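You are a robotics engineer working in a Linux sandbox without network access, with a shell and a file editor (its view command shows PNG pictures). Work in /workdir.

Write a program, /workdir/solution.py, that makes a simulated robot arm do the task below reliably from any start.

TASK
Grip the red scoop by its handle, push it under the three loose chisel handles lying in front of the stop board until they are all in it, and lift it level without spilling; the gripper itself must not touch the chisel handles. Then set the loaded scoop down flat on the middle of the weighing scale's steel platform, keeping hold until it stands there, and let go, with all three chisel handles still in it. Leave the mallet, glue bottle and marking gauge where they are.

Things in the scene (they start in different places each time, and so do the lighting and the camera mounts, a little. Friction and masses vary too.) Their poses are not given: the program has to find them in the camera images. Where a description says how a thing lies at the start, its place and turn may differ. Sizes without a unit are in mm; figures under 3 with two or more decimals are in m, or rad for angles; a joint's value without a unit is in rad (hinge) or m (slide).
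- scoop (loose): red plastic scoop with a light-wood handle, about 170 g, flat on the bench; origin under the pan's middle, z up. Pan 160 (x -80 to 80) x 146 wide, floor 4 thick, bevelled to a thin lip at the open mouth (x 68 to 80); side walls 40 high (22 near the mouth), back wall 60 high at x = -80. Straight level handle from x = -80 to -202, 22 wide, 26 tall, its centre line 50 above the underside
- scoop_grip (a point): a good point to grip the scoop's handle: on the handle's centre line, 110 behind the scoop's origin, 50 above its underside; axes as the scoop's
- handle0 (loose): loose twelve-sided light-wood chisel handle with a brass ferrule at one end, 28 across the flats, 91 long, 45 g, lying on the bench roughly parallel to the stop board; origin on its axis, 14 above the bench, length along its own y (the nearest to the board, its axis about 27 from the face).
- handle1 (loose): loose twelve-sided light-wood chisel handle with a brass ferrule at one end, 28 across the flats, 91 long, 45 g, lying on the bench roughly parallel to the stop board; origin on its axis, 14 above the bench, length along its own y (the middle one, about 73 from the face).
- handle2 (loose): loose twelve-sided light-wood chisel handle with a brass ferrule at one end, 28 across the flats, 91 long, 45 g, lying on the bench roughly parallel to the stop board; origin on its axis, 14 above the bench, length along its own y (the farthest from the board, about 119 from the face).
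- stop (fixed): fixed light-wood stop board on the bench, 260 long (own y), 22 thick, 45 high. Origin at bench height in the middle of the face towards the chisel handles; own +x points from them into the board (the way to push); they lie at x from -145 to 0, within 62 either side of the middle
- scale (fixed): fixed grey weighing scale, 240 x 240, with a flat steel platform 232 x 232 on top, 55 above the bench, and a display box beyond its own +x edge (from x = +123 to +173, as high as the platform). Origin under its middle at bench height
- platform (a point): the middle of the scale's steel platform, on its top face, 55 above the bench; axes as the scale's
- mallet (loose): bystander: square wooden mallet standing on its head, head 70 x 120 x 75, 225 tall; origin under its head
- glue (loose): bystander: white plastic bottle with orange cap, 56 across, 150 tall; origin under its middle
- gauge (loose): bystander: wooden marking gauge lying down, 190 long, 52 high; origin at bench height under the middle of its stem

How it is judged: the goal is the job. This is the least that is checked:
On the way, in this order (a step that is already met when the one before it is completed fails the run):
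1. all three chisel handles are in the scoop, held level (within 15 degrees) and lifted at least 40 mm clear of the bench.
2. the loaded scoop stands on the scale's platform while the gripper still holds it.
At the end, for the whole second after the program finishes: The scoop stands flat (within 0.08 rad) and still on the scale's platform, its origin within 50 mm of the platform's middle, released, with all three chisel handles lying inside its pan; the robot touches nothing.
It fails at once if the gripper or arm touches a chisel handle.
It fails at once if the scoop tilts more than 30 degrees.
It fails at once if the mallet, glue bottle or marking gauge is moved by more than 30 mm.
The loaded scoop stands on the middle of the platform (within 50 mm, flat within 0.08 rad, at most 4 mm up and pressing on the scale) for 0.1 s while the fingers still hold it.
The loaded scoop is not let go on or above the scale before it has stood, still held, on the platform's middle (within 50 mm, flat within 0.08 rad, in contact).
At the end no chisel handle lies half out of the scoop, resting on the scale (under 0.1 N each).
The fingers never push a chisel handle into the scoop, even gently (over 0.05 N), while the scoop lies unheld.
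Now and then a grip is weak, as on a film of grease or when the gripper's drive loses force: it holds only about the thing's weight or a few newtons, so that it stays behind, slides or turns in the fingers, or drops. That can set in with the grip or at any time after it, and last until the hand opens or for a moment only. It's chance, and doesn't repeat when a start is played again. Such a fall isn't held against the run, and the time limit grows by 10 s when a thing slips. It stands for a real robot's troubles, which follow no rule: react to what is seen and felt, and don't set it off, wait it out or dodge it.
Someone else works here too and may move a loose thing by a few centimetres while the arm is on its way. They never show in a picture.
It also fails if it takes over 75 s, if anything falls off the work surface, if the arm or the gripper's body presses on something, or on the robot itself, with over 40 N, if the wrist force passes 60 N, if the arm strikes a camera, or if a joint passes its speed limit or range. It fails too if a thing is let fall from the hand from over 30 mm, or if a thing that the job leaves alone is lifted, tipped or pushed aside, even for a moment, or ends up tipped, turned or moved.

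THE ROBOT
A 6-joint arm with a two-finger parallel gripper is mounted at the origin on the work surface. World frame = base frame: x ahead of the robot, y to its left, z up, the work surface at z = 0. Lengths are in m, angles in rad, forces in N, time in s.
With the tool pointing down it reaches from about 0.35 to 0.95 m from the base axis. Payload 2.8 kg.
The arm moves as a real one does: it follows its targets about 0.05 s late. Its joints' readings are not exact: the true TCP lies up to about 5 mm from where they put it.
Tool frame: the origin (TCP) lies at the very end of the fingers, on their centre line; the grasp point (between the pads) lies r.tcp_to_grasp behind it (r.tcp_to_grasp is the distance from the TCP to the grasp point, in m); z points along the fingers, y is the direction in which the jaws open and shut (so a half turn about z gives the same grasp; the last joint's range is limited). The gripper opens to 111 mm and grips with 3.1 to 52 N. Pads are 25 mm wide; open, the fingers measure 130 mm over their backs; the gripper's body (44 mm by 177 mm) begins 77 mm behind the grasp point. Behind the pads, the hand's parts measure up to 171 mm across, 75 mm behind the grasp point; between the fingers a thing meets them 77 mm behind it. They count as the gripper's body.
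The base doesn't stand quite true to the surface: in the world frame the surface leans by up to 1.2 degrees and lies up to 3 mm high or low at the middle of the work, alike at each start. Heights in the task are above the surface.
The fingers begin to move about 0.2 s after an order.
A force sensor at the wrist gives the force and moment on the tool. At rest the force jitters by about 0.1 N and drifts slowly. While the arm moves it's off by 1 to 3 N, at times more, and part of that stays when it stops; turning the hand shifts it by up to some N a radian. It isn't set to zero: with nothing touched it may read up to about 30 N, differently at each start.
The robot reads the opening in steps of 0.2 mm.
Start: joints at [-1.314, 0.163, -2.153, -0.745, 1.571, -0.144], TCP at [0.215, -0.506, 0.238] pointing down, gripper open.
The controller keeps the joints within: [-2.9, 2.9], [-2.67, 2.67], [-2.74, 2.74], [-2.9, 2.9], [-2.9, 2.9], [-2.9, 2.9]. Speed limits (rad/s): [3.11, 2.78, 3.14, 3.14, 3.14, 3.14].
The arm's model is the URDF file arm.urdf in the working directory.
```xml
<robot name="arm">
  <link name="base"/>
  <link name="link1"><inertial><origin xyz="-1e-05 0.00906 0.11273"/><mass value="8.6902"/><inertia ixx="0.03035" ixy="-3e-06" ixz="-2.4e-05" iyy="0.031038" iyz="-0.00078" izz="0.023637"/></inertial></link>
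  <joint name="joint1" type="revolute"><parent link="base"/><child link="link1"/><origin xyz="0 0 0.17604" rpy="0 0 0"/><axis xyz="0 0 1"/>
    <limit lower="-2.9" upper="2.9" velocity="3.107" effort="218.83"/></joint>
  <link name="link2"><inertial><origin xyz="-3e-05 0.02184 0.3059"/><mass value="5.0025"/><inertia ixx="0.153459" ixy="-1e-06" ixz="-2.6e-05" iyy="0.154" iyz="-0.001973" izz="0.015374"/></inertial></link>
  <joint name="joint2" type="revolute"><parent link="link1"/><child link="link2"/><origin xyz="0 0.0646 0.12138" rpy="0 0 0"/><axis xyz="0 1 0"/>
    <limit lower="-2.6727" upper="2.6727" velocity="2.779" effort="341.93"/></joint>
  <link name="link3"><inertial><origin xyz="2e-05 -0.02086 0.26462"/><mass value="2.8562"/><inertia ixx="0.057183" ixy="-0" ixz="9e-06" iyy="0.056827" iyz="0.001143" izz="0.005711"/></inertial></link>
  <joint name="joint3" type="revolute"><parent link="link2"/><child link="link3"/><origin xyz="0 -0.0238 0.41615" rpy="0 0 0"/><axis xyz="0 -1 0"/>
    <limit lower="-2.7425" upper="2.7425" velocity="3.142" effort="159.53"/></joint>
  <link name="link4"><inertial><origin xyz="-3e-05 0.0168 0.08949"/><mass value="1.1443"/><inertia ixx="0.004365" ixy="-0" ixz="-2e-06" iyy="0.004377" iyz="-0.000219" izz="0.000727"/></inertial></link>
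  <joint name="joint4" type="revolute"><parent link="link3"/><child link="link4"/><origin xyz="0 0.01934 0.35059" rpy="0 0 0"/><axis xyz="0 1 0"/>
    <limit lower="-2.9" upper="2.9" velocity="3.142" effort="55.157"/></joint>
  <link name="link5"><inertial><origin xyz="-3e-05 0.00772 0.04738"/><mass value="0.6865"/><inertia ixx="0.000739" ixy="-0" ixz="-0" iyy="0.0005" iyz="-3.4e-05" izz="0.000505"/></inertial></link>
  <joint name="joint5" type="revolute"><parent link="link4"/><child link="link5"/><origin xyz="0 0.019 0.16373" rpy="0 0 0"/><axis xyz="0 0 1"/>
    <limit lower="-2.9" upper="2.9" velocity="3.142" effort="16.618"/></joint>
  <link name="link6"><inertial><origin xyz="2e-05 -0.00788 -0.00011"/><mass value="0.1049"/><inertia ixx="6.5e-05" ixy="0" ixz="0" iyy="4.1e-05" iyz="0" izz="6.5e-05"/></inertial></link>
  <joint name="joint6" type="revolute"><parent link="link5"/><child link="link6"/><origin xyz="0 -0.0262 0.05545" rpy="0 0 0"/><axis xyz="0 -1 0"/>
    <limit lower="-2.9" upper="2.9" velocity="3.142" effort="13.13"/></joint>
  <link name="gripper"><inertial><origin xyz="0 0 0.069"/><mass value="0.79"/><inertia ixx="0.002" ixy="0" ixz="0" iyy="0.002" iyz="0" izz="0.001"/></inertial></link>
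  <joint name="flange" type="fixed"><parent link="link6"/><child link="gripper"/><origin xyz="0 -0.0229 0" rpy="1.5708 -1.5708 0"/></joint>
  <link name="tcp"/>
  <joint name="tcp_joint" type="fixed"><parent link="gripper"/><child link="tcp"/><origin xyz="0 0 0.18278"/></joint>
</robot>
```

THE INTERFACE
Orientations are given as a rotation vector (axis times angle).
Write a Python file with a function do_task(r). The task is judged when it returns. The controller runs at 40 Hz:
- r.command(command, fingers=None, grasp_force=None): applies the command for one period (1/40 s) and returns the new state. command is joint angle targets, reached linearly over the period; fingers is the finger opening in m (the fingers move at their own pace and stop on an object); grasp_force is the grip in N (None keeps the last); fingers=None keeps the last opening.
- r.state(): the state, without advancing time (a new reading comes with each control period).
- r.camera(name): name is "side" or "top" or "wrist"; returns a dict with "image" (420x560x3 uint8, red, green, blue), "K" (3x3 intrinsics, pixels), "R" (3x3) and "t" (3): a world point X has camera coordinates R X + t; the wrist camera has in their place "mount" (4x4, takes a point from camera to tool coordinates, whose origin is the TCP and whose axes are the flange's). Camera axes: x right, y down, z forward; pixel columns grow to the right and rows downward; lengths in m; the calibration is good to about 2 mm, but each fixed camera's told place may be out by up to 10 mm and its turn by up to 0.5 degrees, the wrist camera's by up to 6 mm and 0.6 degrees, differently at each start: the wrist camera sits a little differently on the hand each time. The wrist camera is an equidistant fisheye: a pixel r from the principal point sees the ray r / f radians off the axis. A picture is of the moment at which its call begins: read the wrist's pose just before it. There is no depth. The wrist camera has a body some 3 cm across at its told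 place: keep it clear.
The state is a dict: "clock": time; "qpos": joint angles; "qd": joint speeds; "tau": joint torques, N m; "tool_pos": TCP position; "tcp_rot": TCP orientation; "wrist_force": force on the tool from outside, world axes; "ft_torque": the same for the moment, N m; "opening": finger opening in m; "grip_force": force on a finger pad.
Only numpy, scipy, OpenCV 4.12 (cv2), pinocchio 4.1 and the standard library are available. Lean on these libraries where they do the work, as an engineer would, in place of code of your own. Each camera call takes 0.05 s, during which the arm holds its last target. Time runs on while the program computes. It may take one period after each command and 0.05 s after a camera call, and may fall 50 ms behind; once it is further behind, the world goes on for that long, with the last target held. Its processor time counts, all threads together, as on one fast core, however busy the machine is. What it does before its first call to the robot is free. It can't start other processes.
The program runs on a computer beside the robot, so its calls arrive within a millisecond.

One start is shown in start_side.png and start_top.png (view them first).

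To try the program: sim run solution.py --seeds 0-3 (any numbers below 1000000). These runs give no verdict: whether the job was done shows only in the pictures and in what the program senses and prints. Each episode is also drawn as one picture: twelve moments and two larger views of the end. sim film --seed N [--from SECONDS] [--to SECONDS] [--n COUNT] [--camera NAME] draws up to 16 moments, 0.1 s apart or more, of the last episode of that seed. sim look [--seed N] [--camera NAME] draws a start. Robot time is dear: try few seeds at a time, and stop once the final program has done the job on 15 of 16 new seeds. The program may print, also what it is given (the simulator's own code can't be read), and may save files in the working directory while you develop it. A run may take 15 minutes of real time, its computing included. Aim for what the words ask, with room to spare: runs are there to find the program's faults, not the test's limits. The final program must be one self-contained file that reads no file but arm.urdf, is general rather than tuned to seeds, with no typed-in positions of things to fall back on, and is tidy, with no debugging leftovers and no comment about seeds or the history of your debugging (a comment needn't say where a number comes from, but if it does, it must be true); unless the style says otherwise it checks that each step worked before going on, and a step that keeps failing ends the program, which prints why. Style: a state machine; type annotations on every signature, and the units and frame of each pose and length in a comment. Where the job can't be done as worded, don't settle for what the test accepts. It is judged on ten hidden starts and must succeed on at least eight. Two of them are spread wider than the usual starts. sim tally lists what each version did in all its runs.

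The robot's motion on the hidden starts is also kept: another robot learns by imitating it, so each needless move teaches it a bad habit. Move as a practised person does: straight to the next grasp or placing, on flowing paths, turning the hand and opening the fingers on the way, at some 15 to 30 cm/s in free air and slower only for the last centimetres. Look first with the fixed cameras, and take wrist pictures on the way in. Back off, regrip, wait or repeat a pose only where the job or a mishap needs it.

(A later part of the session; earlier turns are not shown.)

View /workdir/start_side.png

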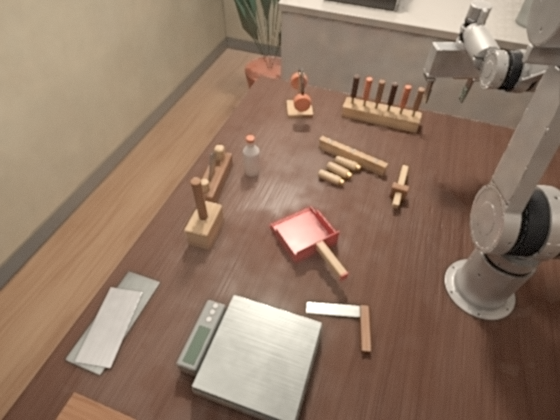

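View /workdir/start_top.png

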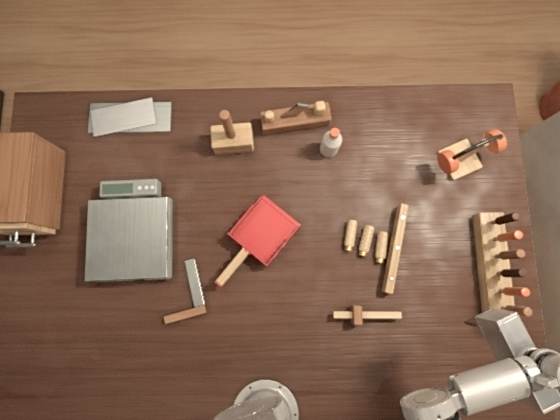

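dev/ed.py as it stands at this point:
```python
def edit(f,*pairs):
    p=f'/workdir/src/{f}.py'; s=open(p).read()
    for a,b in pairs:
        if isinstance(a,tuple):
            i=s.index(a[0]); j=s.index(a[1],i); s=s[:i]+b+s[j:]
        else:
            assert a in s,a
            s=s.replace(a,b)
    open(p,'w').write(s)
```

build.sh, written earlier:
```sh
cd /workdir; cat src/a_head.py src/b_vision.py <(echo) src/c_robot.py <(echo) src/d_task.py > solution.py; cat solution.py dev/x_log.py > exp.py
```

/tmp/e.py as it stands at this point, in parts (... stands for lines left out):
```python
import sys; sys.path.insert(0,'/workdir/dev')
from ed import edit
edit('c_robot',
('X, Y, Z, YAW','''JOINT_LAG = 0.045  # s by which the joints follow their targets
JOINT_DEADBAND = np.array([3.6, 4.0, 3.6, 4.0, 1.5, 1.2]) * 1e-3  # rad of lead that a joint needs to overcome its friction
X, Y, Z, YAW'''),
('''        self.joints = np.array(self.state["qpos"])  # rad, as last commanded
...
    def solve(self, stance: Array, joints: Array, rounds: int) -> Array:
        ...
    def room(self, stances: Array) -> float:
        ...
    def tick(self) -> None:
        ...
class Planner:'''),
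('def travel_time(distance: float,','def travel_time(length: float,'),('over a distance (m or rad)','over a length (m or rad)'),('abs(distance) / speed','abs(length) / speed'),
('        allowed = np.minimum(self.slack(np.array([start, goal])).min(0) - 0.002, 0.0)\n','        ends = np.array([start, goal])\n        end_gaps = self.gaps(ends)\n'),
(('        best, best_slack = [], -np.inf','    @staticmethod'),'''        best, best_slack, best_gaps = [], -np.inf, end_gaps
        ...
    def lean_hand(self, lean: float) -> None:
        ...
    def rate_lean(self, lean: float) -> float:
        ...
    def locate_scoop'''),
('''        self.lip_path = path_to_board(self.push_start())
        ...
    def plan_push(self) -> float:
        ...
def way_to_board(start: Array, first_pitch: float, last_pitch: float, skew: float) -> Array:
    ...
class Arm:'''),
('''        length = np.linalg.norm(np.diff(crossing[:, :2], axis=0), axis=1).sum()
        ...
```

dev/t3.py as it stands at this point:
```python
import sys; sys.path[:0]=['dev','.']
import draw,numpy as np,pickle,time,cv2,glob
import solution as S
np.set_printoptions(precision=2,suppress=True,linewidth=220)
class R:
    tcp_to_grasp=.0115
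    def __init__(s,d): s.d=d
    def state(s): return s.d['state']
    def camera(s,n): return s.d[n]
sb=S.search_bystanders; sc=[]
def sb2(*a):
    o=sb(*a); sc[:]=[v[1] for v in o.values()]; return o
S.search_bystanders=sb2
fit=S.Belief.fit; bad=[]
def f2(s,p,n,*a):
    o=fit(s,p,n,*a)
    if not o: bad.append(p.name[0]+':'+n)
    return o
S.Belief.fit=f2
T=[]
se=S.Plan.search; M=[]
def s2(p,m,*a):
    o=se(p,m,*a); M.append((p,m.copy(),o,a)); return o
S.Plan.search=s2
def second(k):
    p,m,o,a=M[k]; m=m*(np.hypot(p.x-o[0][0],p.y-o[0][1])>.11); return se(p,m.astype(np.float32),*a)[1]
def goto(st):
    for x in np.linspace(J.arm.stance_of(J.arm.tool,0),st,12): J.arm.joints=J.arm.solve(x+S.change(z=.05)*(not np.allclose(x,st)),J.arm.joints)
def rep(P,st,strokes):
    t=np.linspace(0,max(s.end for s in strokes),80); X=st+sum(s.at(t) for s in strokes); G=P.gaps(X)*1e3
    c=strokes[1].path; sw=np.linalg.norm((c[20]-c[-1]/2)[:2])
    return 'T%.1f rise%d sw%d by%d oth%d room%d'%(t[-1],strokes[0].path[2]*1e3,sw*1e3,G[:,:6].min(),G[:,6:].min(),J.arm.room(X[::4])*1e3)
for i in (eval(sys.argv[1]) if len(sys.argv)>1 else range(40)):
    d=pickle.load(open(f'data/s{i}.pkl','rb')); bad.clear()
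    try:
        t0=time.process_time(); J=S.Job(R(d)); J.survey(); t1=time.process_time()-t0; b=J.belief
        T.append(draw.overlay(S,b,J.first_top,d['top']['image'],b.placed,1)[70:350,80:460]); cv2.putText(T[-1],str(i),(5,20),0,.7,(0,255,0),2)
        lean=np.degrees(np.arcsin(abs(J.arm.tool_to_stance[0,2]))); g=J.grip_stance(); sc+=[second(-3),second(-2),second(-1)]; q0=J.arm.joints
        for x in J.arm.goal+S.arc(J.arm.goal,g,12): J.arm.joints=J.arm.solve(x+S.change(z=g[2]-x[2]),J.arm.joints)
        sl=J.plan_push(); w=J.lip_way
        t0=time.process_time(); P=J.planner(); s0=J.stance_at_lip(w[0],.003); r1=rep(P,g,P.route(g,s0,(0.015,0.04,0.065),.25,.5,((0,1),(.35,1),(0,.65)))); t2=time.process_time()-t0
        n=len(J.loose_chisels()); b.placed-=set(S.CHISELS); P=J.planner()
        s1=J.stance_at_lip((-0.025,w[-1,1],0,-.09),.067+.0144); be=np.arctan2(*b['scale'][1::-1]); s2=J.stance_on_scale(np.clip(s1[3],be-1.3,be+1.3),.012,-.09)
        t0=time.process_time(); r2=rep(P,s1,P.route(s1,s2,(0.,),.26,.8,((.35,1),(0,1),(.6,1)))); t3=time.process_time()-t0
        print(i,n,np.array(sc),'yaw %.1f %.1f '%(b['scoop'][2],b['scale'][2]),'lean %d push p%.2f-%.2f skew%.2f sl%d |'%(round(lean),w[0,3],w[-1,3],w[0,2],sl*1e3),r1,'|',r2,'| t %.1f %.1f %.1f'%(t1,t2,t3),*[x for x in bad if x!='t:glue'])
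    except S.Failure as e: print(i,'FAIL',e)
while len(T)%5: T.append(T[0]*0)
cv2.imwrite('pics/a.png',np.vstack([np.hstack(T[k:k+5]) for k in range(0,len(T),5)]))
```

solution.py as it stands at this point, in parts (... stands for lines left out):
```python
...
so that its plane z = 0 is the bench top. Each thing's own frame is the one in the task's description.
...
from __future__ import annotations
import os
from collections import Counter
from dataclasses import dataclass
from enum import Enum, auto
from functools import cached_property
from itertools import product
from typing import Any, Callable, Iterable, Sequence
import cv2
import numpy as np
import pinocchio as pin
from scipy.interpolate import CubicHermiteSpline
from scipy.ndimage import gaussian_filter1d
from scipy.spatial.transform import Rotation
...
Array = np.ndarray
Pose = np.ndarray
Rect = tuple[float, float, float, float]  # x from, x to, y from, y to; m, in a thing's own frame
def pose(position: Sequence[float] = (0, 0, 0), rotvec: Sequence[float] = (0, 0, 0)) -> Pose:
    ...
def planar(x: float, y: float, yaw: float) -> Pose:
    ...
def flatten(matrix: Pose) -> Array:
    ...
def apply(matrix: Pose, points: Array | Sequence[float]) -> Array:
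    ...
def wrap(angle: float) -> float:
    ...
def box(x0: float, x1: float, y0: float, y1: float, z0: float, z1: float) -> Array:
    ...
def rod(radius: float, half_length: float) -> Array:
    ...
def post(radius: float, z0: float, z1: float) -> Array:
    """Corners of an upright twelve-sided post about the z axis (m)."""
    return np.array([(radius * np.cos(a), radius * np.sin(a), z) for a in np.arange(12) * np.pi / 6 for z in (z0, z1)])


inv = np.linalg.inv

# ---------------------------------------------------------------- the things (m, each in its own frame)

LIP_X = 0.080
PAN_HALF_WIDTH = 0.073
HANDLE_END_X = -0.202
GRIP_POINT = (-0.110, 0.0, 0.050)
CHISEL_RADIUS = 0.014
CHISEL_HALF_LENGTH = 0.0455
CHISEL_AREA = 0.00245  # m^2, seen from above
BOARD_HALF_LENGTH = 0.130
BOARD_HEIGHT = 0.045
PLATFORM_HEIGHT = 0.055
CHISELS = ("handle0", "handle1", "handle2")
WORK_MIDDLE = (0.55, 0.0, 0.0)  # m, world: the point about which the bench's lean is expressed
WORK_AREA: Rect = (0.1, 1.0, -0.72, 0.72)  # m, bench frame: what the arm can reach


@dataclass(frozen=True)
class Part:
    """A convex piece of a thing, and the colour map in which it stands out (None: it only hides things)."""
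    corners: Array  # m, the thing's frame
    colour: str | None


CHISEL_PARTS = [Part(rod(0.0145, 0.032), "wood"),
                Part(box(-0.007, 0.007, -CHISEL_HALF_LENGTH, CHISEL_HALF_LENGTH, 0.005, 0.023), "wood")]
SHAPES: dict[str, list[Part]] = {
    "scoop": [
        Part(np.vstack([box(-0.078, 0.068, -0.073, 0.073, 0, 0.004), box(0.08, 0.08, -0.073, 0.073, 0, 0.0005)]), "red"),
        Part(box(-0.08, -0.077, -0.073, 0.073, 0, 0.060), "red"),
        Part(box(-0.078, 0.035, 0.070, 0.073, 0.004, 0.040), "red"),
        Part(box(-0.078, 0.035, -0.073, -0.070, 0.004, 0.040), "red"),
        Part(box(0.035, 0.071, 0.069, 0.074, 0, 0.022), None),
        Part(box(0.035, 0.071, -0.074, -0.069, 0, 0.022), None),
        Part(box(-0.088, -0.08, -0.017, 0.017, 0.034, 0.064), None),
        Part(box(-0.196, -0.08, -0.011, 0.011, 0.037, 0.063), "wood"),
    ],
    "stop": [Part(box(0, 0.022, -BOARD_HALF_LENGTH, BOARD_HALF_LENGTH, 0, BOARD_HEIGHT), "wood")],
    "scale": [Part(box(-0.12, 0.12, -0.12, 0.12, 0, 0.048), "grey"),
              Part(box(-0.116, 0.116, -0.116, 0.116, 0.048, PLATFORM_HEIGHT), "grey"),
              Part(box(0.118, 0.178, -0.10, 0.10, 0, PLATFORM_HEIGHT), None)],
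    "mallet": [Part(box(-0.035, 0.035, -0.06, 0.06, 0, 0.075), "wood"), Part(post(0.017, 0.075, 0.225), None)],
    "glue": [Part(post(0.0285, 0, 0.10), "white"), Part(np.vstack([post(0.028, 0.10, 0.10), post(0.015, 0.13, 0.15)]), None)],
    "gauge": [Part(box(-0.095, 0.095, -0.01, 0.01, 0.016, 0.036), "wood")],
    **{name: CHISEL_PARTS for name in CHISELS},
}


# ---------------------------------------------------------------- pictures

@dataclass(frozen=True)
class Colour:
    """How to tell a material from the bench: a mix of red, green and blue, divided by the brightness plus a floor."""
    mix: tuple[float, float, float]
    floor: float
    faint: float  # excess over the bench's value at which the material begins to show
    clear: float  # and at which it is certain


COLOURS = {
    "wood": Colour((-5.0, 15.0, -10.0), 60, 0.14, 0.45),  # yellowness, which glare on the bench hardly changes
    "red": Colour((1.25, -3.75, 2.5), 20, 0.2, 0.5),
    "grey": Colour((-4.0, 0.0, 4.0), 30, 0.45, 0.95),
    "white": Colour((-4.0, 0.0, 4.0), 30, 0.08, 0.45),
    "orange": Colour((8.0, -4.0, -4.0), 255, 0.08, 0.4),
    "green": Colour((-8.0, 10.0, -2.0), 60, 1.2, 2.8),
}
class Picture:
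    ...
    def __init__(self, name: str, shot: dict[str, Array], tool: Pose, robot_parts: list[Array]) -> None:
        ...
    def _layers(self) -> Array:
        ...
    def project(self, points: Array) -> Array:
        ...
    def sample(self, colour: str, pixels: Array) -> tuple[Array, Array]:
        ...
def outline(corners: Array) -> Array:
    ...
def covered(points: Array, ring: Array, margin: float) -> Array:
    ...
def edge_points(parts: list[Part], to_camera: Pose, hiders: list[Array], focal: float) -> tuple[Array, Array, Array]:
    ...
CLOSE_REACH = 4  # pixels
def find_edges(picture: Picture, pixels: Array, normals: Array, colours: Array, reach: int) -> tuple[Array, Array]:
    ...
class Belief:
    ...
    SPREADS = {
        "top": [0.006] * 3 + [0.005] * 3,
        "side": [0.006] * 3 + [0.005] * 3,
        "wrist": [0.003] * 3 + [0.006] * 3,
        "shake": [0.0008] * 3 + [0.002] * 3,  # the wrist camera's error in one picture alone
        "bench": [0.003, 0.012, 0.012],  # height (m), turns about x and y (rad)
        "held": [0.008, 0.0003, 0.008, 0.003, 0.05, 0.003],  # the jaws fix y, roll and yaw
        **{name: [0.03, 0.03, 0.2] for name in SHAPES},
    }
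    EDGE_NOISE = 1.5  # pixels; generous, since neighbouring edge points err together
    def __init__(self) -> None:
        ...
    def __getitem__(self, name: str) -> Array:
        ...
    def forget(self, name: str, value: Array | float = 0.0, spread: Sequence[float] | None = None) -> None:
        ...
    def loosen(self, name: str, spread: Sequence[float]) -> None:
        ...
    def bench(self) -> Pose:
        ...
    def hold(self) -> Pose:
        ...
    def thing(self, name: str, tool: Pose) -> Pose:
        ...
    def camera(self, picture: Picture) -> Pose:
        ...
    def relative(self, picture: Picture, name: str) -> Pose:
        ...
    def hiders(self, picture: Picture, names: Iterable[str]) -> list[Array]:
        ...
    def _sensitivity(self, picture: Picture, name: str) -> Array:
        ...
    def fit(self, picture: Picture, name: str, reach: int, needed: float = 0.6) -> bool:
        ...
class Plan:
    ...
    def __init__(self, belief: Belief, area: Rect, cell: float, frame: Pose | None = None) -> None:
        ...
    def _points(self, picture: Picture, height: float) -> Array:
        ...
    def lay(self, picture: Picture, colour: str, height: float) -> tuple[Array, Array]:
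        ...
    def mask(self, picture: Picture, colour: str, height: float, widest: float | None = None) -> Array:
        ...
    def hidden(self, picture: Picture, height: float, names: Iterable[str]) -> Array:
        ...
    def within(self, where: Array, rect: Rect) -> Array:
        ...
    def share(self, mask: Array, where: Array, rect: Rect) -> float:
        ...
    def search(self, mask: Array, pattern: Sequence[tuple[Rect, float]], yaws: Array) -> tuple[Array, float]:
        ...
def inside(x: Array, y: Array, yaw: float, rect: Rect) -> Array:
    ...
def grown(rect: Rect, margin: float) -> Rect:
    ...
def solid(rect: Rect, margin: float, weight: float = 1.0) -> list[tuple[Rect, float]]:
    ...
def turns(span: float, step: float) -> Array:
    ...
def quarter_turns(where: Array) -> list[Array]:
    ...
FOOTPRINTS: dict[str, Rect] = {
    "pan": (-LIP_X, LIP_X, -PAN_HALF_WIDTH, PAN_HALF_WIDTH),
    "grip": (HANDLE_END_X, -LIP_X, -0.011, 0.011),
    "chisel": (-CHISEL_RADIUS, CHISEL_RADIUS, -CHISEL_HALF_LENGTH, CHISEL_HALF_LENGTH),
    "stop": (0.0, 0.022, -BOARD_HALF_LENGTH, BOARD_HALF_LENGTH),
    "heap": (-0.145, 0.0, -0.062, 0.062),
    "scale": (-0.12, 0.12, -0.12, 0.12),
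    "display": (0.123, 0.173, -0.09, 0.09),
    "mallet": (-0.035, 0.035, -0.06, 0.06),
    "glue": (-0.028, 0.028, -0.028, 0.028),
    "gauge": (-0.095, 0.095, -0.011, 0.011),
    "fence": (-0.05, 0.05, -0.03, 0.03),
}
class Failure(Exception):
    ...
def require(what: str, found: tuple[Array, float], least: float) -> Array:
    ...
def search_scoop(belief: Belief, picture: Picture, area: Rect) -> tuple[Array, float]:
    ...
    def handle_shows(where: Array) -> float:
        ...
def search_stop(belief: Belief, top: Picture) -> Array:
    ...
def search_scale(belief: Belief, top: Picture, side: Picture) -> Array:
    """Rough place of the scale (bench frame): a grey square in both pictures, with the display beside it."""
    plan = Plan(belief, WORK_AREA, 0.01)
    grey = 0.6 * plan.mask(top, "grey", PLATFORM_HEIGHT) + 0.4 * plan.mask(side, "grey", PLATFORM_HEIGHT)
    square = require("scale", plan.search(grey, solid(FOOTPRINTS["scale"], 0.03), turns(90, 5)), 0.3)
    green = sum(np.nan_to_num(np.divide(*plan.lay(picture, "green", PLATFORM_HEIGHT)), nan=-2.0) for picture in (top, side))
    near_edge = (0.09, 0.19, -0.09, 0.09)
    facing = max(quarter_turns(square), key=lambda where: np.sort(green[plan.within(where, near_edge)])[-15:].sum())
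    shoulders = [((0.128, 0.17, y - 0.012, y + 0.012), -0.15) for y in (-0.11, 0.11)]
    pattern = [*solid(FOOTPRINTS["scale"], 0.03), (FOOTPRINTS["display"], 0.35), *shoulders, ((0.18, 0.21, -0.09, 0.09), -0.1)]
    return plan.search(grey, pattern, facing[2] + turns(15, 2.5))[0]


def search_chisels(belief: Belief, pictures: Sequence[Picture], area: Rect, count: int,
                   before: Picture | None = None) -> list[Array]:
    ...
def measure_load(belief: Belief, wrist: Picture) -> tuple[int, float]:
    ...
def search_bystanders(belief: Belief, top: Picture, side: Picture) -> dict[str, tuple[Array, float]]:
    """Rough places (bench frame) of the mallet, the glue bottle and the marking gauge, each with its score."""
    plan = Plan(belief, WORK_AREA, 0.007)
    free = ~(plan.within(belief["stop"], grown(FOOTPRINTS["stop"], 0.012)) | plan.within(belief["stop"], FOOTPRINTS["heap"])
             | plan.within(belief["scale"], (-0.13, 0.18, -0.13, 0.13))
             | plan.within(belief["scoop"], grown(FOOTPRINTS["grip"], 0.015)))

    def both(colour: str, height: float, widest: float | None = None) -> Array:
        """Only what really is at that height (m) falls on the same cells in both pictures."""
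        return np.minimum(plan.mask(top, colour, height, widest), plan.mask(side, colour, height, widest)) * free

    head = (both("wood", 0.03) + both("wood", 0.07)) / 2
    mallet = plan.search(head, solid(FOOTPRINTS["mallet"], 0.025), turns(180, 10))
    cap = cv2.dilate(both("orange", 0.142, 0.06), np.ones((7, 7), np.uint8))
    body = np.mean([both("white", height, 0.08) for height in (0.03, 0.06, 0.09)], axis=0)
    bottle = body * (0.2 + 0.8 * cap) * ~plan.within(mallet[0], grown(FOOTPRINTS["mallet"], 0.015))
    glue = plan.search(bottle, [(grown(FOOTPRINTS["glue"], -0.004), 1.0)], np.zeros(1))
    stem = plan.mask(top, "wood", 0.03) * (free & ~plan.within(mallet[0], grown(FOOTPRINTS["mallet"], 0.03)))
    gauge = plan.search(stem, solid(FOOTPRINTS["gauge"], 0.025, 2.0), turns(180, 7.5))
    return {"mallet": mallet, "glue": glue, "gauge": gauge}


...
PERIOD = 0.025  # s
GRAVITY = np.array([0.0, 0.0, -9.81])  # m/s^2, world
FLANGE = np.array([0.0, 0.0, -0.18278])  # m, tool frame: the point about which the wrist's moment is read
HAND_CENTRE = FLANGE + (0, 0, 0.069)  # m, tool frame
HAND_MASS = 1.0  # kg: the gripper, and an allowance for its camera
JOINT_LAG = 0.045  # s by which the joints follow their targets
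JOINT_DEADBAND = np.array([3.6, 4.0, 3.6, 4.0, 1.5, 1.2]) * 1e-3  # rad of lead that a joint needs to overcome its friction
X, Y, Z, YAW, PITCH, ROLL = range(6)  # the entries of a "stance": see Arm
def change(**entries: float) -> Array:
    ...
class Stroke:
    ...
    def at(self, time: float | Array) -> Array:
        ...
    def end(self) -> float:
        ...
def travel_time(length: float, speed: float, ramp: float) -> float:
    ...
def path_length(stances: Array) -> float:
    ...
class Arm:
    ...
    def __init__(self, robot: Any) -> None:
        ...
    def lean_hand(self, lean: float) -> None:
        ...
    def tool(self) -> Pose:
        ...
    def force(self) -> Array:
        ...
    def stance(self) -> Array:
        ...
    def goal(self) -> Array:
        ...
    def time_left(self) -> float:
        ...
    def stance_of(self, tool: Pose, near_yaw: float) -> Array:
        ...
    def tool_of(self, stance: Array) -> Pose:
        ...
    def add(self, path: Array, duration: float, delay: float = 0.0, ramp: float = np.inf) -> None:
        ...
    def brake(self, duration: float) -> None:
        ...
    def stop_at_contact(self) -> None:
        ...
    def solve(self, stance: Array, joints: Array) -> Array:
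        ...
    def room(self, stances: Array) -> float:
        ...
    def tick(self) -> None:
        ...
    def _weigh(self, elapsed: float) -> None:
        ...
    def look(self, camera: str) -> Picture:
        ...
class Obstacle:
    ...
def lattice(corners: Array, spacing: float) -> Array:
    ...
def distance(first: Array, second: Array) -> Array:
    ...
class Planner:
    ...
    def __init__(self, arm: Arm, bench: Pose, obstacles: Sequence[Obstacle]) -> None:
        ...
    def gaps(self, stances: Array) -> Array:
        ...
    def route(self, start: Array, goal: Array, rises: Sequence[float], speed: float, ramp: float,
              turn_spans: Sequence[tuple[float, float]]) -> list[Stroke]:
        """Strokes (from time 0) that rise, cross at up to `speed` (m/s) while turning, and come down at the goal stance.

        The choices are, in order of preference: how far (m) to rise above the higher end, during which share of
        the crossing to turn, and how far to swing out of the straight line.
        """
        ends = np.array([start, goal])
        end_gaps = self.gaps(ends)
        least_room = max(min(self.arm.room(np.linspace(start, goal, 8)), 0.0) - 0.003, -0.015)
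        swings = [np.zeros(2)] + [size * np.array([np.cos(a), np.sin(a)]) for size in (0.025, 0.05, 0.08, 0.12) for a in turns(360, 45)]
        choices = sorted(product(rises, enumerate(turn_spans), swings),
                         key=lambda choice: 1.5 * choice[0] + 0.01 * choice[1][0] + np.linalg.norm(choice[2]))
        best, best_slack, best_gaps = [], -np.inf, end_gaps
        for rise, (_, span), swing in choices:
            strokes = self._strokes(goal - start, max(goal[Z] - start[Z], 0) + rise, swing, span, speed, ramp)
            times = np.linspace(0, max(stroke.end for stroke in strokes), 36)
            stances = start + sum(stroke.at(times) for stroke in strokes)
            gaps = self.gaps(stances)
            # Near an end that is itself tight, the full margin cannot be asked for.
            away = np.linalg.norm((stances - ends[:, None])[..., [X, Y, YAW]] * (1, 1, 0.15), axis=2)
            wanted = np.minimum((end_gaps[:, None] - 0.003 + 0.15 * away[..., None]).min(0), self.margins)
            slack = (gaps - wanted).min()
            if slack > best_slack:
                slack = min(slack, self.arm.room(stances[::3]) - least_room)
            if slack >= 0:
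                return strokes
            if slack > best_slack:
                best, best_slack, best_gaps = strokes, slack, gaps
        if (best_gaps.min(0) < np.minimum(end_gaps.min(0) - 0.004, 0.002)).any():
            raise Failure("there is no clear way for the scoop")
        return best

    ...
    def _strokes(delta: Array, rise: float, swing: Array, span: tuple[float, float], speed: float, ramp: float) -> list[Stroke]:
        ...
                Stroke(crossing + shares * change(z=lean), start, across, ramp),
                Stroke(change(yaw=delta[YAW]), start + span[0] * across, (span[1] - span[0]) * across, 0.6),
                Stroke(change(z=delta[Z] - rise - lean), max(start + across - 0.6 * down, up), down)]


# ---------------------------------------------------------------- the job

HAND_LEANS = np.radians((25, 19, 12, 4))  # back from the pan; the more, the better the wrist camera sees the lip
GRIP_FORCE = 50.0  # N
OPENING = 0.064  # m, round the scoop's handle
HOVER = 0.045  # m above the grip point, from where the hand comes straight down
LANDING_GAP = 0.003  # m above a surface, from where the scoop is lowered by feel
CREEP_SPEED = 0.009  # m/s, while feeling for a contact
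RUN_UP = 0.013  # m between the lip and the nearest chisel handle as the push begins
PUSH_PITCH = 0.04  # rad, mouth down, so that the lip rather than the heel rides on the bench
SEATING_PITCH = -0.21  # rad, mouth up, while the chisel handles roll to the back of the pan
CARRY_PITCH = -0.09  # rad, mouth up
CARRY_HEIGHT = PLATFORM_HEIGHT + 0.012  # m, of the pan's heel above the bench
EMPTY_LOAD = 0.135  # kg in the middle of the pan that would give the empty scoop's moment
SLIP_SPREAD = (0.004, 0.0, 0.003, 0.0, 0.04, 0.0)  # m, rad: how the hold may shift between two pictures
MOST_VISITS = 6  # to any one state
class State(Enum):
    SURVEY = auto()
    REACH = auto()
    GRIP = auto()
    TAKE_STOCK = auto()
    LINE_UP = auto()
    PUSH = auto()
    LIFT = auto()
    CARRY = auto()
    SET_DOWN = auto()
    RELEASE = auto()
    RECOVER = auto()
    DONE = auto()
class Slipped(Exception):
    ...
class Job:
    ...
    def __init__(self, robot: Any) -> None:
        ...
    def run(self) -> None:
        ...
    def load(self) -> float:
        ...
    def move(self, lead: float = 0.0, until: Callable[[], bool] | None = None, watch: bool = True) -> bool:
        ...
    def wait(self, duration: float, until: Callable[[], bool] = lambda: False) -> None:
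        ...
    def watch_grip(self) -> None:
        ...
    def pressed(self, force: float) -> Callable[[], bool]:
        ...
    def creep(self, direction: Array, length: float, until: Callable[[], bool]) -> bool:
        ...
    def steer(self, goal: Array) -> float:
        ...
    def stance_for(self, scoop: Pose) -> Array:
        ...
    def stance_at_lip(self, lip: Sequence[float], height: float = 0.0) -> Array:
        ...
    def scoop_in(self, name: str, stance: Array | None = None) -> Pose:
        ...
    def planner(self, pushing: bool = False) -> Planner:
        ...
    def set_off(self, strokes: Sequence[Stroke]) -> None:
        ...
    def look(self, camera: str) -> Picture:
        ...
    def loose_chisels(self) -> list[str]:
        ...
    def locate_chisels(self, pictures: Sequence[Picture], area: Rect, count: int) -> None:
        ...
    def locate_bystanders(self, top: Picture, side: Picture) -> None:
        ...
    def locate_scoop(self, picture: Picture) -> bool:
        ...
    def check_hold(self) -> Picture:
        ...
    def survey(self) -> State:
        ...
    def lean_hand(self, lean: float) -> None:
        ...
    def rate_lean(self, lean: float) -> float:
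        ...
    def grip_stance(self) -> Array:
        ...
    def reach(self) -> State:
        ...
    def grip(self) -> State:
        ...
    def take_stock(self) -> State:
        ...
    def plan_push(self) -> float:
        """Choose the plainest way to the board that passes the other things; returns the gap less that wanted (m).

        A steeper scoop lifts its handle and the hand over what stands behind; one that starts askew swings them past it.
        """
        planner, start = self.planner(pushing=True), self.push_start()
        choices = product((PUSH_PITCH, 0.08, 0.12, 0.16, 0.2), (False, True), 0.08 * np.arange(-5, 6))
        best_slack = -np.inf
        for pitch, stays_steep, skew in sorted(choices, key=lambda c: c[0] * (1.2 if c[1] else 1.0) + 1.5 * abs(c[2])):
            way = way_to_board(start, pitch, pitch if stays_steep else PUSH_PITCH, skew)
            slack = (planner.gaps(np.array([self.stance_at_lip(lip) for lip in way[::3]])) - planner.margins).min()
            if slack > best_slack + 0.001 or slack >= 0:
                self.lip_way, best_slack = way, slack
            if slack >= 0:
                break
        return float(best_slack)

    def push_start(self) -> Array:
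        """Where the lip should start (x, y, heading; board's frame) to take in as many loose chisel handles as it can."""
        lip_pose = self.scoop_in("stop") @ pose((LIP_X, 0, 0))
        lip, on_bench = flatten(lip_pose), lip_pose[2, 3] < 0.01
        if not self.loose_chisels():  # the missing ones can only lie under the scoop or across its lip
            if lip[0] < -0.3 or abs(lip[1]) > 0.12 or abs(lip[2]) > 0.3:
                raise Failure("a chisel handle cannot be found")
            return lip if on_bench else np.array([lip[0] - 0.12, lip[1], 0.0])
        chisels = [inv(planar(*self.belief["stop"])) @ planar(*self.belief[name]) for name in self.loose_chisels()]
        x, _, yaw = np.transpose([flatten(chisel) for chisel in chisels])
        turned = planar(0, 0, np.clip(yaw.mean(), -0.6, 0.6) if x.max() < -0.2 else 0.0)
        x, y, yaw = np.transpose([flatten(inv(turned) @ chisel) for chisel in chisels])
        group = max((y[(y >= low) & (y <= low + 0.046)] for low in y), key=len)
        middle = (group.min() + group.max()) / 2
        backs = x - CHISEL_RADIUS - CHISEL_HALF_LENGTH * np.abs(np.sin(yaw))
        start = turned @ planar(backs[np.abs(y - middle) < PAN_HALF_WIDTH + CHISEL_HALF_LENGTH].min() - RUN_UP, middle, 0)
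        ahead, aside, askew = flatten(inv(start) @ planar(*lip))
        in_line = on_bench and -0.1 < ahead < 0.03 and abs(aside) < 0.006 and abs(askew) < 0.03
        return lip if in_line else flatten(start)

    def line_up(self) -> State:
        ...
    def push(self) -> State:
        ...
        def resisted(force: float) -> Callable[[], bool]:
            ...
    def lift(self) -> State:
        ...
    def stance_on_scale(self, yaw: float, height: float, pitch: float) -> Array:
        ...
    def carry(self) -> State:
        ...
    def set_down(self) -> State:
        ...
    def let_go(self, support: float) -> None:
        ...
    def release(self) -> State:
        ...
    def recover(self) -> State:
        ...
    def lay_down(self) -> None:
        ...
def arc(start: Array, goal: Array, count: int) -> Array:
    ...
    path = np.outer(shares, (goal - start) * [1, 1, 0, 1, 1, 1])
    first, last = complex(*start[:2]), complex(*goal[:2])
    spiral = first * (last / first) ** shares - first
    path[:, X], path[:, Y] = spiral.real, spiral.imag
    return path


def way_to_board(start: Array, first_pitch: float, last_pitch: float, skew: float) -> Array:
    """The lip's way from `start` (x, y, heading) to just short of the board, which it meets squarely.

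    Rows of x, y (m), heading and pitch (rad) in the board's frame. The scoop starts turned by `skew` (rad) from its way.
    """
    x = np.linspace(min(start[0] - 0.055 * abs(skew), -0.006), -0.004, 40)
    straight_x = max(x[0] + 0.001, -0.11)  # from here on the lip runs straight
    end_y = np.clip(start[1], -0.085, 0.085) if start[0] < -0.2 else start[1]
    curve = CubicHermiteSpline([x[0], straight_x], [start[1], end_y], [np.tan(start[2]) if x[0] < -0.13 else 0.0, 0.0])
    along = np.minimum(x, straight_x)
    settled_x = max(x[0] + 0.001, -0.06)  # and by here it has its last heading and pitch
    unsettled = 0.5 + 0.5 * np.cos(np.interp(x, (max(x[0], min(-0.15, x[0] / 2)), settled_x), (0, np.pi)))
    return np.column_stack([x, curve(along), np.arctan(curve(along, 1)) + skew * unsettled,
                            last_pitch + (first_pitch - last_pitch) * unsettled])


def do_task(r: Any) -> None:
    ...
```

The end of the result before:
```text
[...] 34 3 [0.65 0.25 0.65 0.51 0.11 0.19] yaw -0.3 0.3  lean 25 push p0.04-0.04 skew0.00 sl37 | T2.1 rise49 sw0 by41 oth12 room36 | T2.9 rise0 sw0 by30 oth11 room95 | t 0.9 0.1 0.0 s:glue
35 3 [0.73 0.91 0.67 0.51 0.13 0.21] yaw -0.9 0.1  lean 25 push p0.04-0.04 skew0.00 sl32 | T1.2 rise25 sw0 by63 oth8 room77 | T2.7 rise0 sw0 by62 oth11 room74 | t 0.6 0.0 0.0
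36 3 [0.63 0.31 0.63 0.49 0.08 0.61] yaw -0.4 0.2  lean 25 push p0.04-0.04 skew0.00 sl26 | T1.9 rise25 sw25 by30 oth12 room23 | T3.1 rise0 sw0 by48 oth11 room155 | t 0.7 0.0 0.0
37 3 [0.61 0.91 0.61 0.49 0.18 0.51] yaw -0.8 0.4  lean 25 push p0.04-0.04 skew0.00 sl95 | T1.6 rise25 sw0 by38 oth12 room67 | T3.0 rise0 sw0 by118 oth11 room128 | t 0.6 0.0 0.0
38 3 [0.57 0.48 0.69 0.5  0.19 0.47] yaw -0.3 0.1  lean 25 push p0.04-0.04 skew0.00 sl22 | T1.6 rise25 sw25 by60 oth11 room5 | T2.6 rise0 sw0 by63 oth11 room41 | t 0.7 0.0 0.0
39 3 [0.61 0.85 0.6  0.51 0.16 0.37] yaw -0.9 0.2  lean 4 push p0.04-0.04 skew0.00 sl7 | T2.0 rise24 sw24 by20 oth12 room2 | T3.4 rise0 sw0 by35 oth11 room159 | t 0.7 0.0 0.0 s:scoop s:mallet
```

```bash
cd /workdir; python - <<'E'
import sys; sys.path.insert(0,'/workdir/dev')
from ed import edit
edit('b_vision',
('green = sum(np.nan_to_num(np.divide(*plan.lay(picture, "green", PLATFORM_HEIGHT)), nan=-2.0) for picture in (top, side))',
 'green = np.minimum(*[cv2.dilate(plan.mask(picture, "green", PLATFORM_HEIGHT), np.ones((3, 3), np.uint8)) for picture in (top, side)])'),
('np.sort(green[plan.within(where, near_edge)])[-15:].sum()','plan.share(green ** 3, where, near_edge)'),
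('Colour((-8.0, 10.0, -2.0), 60, 1.2, 2.8)','Colour((-8.0, 10.0, -2.0), 60, 0.8, 3.2)'),
('''    head = (both("wood", 0.03) + both("wood", 0.07)) / 2
''','''    shaft = cv2.dilate(np.maximum(both("orange", 0.21, 0.06), both("wood", 0.21, 0.06)), np.ones((19, 19), np.uint8))
    head = (both("wood", 0.03) + both("wood", 0.07)) / 2 * (0.5 + 0.5 * shaft)
'''),
('solid(FOOTPRINTS["mallet"], 0.025)','solid(FOOTPRINTS["mallet"], 0.025, 1.3)'),
('''stem = plan.mask(top, "wood", 0.03) * (free & ~plan.within(mallet[0], grown(FOOTPRINTS["mallet"], 0.03)))''',
'''stem = (plan.mask(top, "wood", 0.03, 0.05) * free + both("wood", 0.03, 0.06)) / 2'''),
)
edit('c_robot',('        least_room = max(min(self.arm.room(np.linspace(start, goal, 8)), 0.0) - 0.003, -0.015)\n',''),
('self.arm.room(stances[::3]) - least_room)','self.arm.room(stances[::3]) + 0.015)'))
edit('d_task',('(25, 19, 12, 4)','(25, 19, 12, 4, -5, -13)'),
(('        planner, start = self.planner(pushing=True)','    def push_start'),'''        planner, (start, shifts) = self.planner(pushing=True), self.push_start()

        def rate(pitch: float, stays_steep: bool, skew: float) -> tuple[float, Array]:
            way = way_to_board(start, pitch, pitch if stays_steep else PUSH_PITCH, skew, np.clip(-0.05 * skew, *shifts))
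            return float((planner.gaps(np.array([self.stance_at_lip(lip) for lip in way[::3]])) - planner.margins).min()), way

        side = max((1, -1), key=lambda sign: rate(PUSH_PITCH, False, 0.24 * sign)[0] + rate(0.16, True, 0.24 * sign)[0])
        choices = product((PUSH_PITCH, 0.08, 0.12, 0.16, 0.2), (False, True), side * 0.08 * np.arange(6))
        best_slack = -np.inf
        for choice in sorted(choices, key=lambda c: c[0] * (1.2 if c[1] else 1.0) + 1.5 * abs(c[2])):
            slack, way = rate(*choice)
            if slack > best_slack + 0.001 or slack >= 0:
                self.lip_way, best_slack = way, slack
            if slack >= 0:
                break
        return best_slack

'''),
('''    def push_start(self) -> Array:
        """Where the lip should start (x, y, heading; board's frame) to take in as many loose chisel handles as it can."""''',
'''    def push_start(self) -> tuple[Array, tuple[float, float]]:
        """Where the lip should start (x, y, heading; board's frame) to take in as many loose chisel handles as it can.

        Also by how much (m) it may start to the right and to the left of that, with the hindmost still between the walls.
        """'''),
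('return lip if on_bench else np.array([lip[0] - 0.12, lip[1], 0.0])','return lip if on_bench else np.array([lip[0] - 0.12, lip[1], 0.0]), (0.0, 0.0)'),
('''        start = turned @ planar(backs[np.abs(y - middle) < PAN_HALF_WIDTH + CHISEL_HALF_LENGTH].min() - RUN_UP, middle, 0)
''','''        hindmost = np.argmin(np.where(np.abs(y - middle) < PAN_HALF_WIDTH + CHISEL_HALF_LENGTH, backs, np.inf))
        start = turned @ planar(backs[hindmost] - RUN_UP, middle, 0)
        offset = y[hindmost] - middle
'''),
('return lip if in_line else flatten(start)','return lip if in_line else flatten(start), (min(offset - 0.015, 0.0), max(offset + 0.015, 0.0))'),
('skew: float) -> Array:','skew: float, shift: float) -> Array:'),
('The scoop starts turned by `skew` (rad) from its way.','The scoop starts turned by `skew` (rad)\n    and shifted to the left by `shift` (m).'),
('[x, curve(along), np','[x, curve(along) + shift * unsettled, np'),
)
E
bash dev/build.sh; sed -i "s/'yaw %.1f %.1f '%(b\['scoop'\]\[2\],/'r %.2f yaw %.1f %.1f '%(np.hypot(*g[:2]),b['scoop'][2],/" dev/t3.py; OMP_NUM_THREADS=1 python dev/t3.py
```

```text
0 3 [0.63 0.92 0.64 0.49 0.16 0.16] r 0.55 yaw -0.7 0.2  lean 25 push p0.08-0.04 skew0.16 sl1 | T1.8 rise33 sw80 by14 oth13 room51 | T3.4 rise0 sw0 by48 oth11 room143 | t 1.0 0.2 0.0
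1 3 [0.59 0.87 0.58 0.3  0.05 0.23] r 0.47 yaw -0.8 0.4  lean 25 push p0.04-0.04 skew0.00 sl6 | T0.9 rise25 sw0 by55 oth13 room25 | T2.7 rise0 sw80 by20 oth11 room24 | t 0.6 0.0 0.1 s:scoop
2 3 [0.5  0.89 0.68 0.39 0.18 0.3 ] r 0.59 yaw -0.9 0.3  lean 25 push p0.04-0.04 skew0.00 sl11 | T2.0 rise25 sw0 by26 oth13 room72 | T2.8 rise0 sw0 by24 oth11 room137 | t 0.6 0.0 0.0
3 3 [0.46 0.85 0.69 0.4  0.15 0.29] r 0.51 yaw -0.8 0.1  lean 25 push p0.04-0.04 skew0.00 sl47 | T1.4 rise25 sw24 by95 oth9 room56 | T2.7 rise0 sw0 by56 oth11 room82 | t 0.6 0.0 0.0
4 3 [0.7  0.92 0.71 0.45 0.11 0.21] r 0.51 yaw -0.5 0.0  lean 25 push p0.20-0.20 skew-0.24 sl0 | T3.1 rise80 sw50 by15 oth17 room40 | T3.0 rise0 sw49 by32 oth11 room172 | t 0.8 0.3 0.1
5 3 [0.55 0.91 0.61 0.43 0.13 0.27] r 0.46 yaw -1.0 0.0  lean 25 push p0.04-0.04 skew0.00 sl29 | T1.7 rise23 sw0 by43 oth9 room24 | T2.7 rise1 sw0 by38 oth12 room177 | t 0.6 0.0 0.0
6 3 [0.65 0.81 0.69 0.31 0.06 0.18] r 0.56 yaw -0.7 0.2  lean 25 push p0.04-0.04 skew0.00 sl53 | T2.2 rise26 sw0 by31 oth13 room57 | T3.0 rise0 sw0 by44 oth11 room143 | t 0.7 0.0 0.0 s:scoop s:glue
7 3 [0.53 0.87 0.7  0.27 0.16 0.34] r 0.59 yaw -0.2 0.0  lean 19 push p0.20-0.20 skew0.00 sl-1 | T3.3 rise54 sw50 by12 oth13 room66 | T3.4 rise0 sw0 by25 oth11 room182 | t 1.0 0.2 0.0
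8 3 [0.45 0.41 0.69 0.45 0.12 0.27] r 0.44 yaw -0.5 0.1  lean 12 push p0.04-0.04 skew0.00 sl40 | T1.6 rise25 sw25 by75 oth13 room-5 | T2.7 rise0 sw0 by76 oth11 room25 | t 0.6 0.0 0.0 s:gauge
9 3 [0.43 0.92 0.64 0.35 0.2  0.24] r 0.58 yaw -0.4 0.4  lean 25 push p0.04-0.04 skew0.00 sl6 | T1.7 rise25 sw25 by20 oth8 room44 | T2.7 rise2 sw0 by19 oth12 room178 | t 0.6 0.0 0.0 t:mallet s:mallet
10 3 [0.56 0.9  0.7  0.29 0.15 0.3 ] r 0.46 yaw -0.3 0.4  lean 25 push p0.04-0.04 skew0.00 sl25 | T2.6 rise25 sw0 by39 oth12 room11 | T2.9 rise0 sw0 by38 oth11 room160 | t 0.6 0.0 0.0
11 3 [0.57 0.91 0.69 0.37 0.29 0.46] r 0.60 yaw -0.5 0.2  lean 25 push p0.12-0.04 skew0.00 sl6 | T1.8 rise64 sw0 by102 oth12 room39 | T2.4 rise0 sw0 by124 oth11 room47 | t 0.6 0.1 0.0 s:scoop
12 3 [0.57 0.49 0.54 0.46 0.14 0.31] r 0.51 yaw -0.8 0.4  lean 25 push p0.04-0.04 skew0.00 sl58 | T1.2 rise26 sw0 by102 oth12 room65 | T2.8 rise0 sw0 by80 oth11 room95 | t 0.6 0.0 0.0 s:stop s:glue
13 3 [0.46 0.89 0.62 0.38 0.2  0.31] r 0.58 yaw -0.6 3.4  lean 25 push p0.04-0.04 skew0.00 sl12 | T1.8 rise25 sw50 by25 oth13 room50 | T3.1 rise0 sw0 by25 oth12 room176 | t 0.6 0.1 0.0
14 3 [0.45 0.65 0.58 0.52 0.09 0.24] r 0.63 yaw -0.7 0.2  lean 25 push p0.04-0.04 skew0.00 sl31 | T2.1 rise26 sw0 by45 oth13 room51 | T3.6 rise0 sw0 by47 oth11 room43 | t 0.6 0.0 0.0 t:mallet s:mallet s:glue
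15 3 [0.45 0.62 0.73 0.53 0.15 0.29] r 0.52 yaw -0.2 0.4  lean 25 push p0.04-0.04 skew0.00 sl20 | T1.9 rise25 sw25 by119 oth8 room39 | T2.6 rise0 sw0 by82 oth11 room155 | t 0.6 0.0 0.0 t:mallet s:mallet
16 3 [0.5  0.92 0.64 0.38 0.15 0.38] r 0.45 yaw -0.8 0.2  lean 25 push p0.08-0.04 skew0.08 sl2 | T1.8 rise32 sw24 by15 oth9 room2 | T3.3 rise0 sw24 by31 oth11 room173 | t 0.8 0.0 0.0
17 3 [0.47 0.87 0.61 0.45 0.05 0.3 ] r 0.49 yaw -0.9 0.2  lean 25 push p0.04-0.04 skew0.00 sl56 | T1.5 rise25 sw0 by71 oth13 room45 | T3.3 rise0 sw0 by70 oth11 room129 | t 0.6 0.0 0.0
18 3 [0.53 0.86 0.7  0.37 0.15 0.25] r 0.63 yaw -0.5 -0.0  lean 25 push p0.04-0.04 skew0.00 sl7 | T2.8 rise26 sw0 by28 oth13 room52 | T3.6 rise0 sw0 by71 oth11 room155 | t 0.8 0.0 0.0 s:glue
19 3 [0.59 0.65 0.66 0.46 0.2  0.27] r 0.60 yaw -0.3 0.2  lean 25 push p0.08-0.08 skew0.00 sl5 | T3.1 rise33 sw25 by25 oth13 room35 | T3.5 rise0 sw0 by40 oth11 room150 | t 0.6 0.1 0.0 s:glue
20 3 [0.6  0.88 0.61 0.44 0.1  0.32] r 0.49 yaw -0.9 0.1  lean 25 push p0.04-0.04 skew0.00 sl28 | T1.8 rise25 sw0 by33 oth12 room40 | T3.3 rise0 sw0 by38 oth11 room80 | t 0.6 0.0 0.0
21 3 [0.39 0.86 0.68 0.34 0.19 0.27] r 0.52 yaw -0.7 0.0  lean 25 push p0.04-0.04 skew0.00 sl52 | T1.7 rise25 sw0 by55 oth11 room59 | T3.1 rise2 sw0 by51 oth12 room136 | t 0.6 0.0 0.0
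22 3 [0.41 0.83 0.6  0.3  0.08 0.31] r 0.52 yaw -0.3 0.2  lean 4 push p0.04-0.04 skew0.00 sl41 | T1.4 rise25 sw25 by55 oth13 room1 | T3.0 rise2 sw0 by56 oth12 room38 | t 0.7 0.0 0.0
23 3 [0.51 0.57 0.65 0.43 0.16 0.31] r 0.55 yaw -0.4 0.3  lean 25 push p0.04-0.04 skew0.00 sl25 | T2.1 rise49 sw0 by39 oth12 room42 | T2.9 rise0 sw0 by61 oth11 room94 | t 0.6 0.1 0.0 s:glue
24 3 [0.52 0.88 0.61 0.5  0.1  0.32] r 0.44 yaw -0.9 0.2  lean 25 push p0.16-0.16 skew0.08 sl-27 | T1.8 rise47 sw25 by-6 oth14 room-4 | T2.8 rise0 sw0 by-14 oth11 room177 | t 1.6 0.0 0.0
25 3 [0.41 0.41 0.68 0.38 0.14 0.28] r 0.61 yaw -0.7 0.2  lean 25 push p0.04-0.04 skew0.00 sl17 | T1.7 rise25 sw25 by28 oth12 room52 | T3.2 rise0 sw0 by30 oth11 room170 | t 0.6 0.0 0.0
26 3 [0.6  0.88 0.71 0.42 0.06 0.28] r 0.41 yaw -0.3 0.4  lean 5 push p0.04-0.04 skew0.00 sl23 | T1.9 rise25 sw0 by43 oth11 room10 | T3.0 rise0 sw0 by44 oth11 room141 | t 0.7 0.0 0.0
27 3 [0.56 0.66 0.71 0.36 0.17 0.26] r 0.50 yaw -0.6 0.1  lean 25 push p0.08-0.04 skew0.00 sl1 | T1.8 rise33 sw0 by103 oth11 room46 | T2.5 rise0 sw0 by97 oth11 room97 | t 0.6 0.0 0.0
28 3 [0.52 0.47 0.67 0.46 0.07 0.27] r 0.54 yaw -1.0 0.2  lean 12 push p0.20-0.20 skew0.40 sl0 | T2.1 rise55 sw0 by28 oth19 room100 | T3.8 rise0 sw0 by28 oth11 room152 | t 1.1 0.0 0.0
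29 3 [0.5  0.84 0.74 0.35 0.15 0.21] r 0.59 yaw -0.2 0.1  lean 25 push p0.04-0.04 skew0.00 sl49 | T2.3 rise25 sw25 by33 oth10 room36 | T3.0 rise0 sw0 by28 oth11 room111 | t 0.6 0.1 0.0 s:glue
30 3 [0.54 0.69 0.63 0.43 0.08 0.28] r 0.48 yaw -0.3 0.4  lean 25 push p0.04-0.04 skew0.00 sl60 | T1.9 rise27 sw0 by49 oth13 room22 | T3.7 rise0 sw0 by30 oth11 room98 | t 0.8 0.0 0.0
31 3 [0.45 0.91 0.7  0.37 0.2  0.39] r 0.43 yaw -0.3 0.2  lean 4 push p0.04-0.04 skew0.00 sl32 | T1.8 rise26 sw0 by50 oth10 room1 | T3.3 rise0 sw0 by56 oth11 room145 | t 0.8 0.0 0.0
32 3 [0.63 0.9  0.66 0.34 0.14 0.28] r 0.44 yaw -0.8 0.2  lean 25 push p0.04-0.04 skew0.00 sl70 | T1.7 rise25 sw0 by81 oth13 room1 | T3.1 rise1 sw0 by42 oth12 room98 | t 0.6 0.0 0.0
33 3 [0.6  0.91 0.64 0.44 0.1  0.23] r 0.61 yaw -0.6 0.1  lean 12 push p0.20-0.20 skew0.16 sl0 | T2.3 rise54 sw50 by18 oth19 room108 | T3.7 rise1 sw0 by32 oth12 room118 | t 1.1 0.2 0.0 s:scoop
34 3 [0.53 0.25 0.66 0.47 0.11 0.28] r 0.56 yaw -0.3 0.3  lean 25 push p0.04-0.04 skew0.00 sl37 | T2.1 rise49 sw0 by41 oth12 room36 | T2.9 rise0 sw0 by30 oth11 room95 | t 0.7 0.1 0.0 s:glue
35 3 [0.52 0.91 0.67 0.4  0.13 0.25] r 0.60 yaw -0.9 0.1  lean 25 push p0.04-0.04 skew0.00 sl32 | T1.2 rise25 sw0 by63 oth8 room77 | T2.7 rise0 sw0 by62 oth11 room74 | t 0.6 0.0 0.0
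36 3 [0.55 0.31 0.65 0.41 0.08 0.3 ] r 0.48 yaw -0.4 0.2  lean 25 push p0.04-0.04 skew0.00 sl26 | T1.9 rise25 sw25 by30 oth12 room22 | T3.1 rise0 sw0 by48 oth11 room155 | t 0.6 0.0 0.0
37 3 [0.45 0.91 0.61 0.44 0.18 0.39] r 0.58 yaw -0.8 0.4  lean 25 push p0.04-0.04 skew0.00 sl94 | T1.6 rise25 sw0 by129 oth12 room66 | T3.0 rise0 sw0 by117 oth11 room128 | t 0.6 0.0 0.0 t:mallet s:mallet
38 3 [0.52 0.48 0.68 0.44 0.19 0.29] r 0.45 yaw -0.3 0.1  lean 25 push p0.04-0.04 skew0.00 sl22 | T1.6 rise25 sw25 by60 oth11 room5 | T2.6 rise0 sw0 by63 oth11 room41 | t 0.6 0.0 0.0
39 3 [0.44 0.85 0.62 0.6  0.16 0.31] r 0.43 yaw -0.9 0.2  lean 4 push p0.04-0.04 skew0.00 sl7 | T2.0 rise24 sw24 by21 oth12 room3 | T3.3 rise0 sw0 by58 oth11 room189 | t 0.6 0.0 0.0 s:scoop t:mallet s:mallet
```

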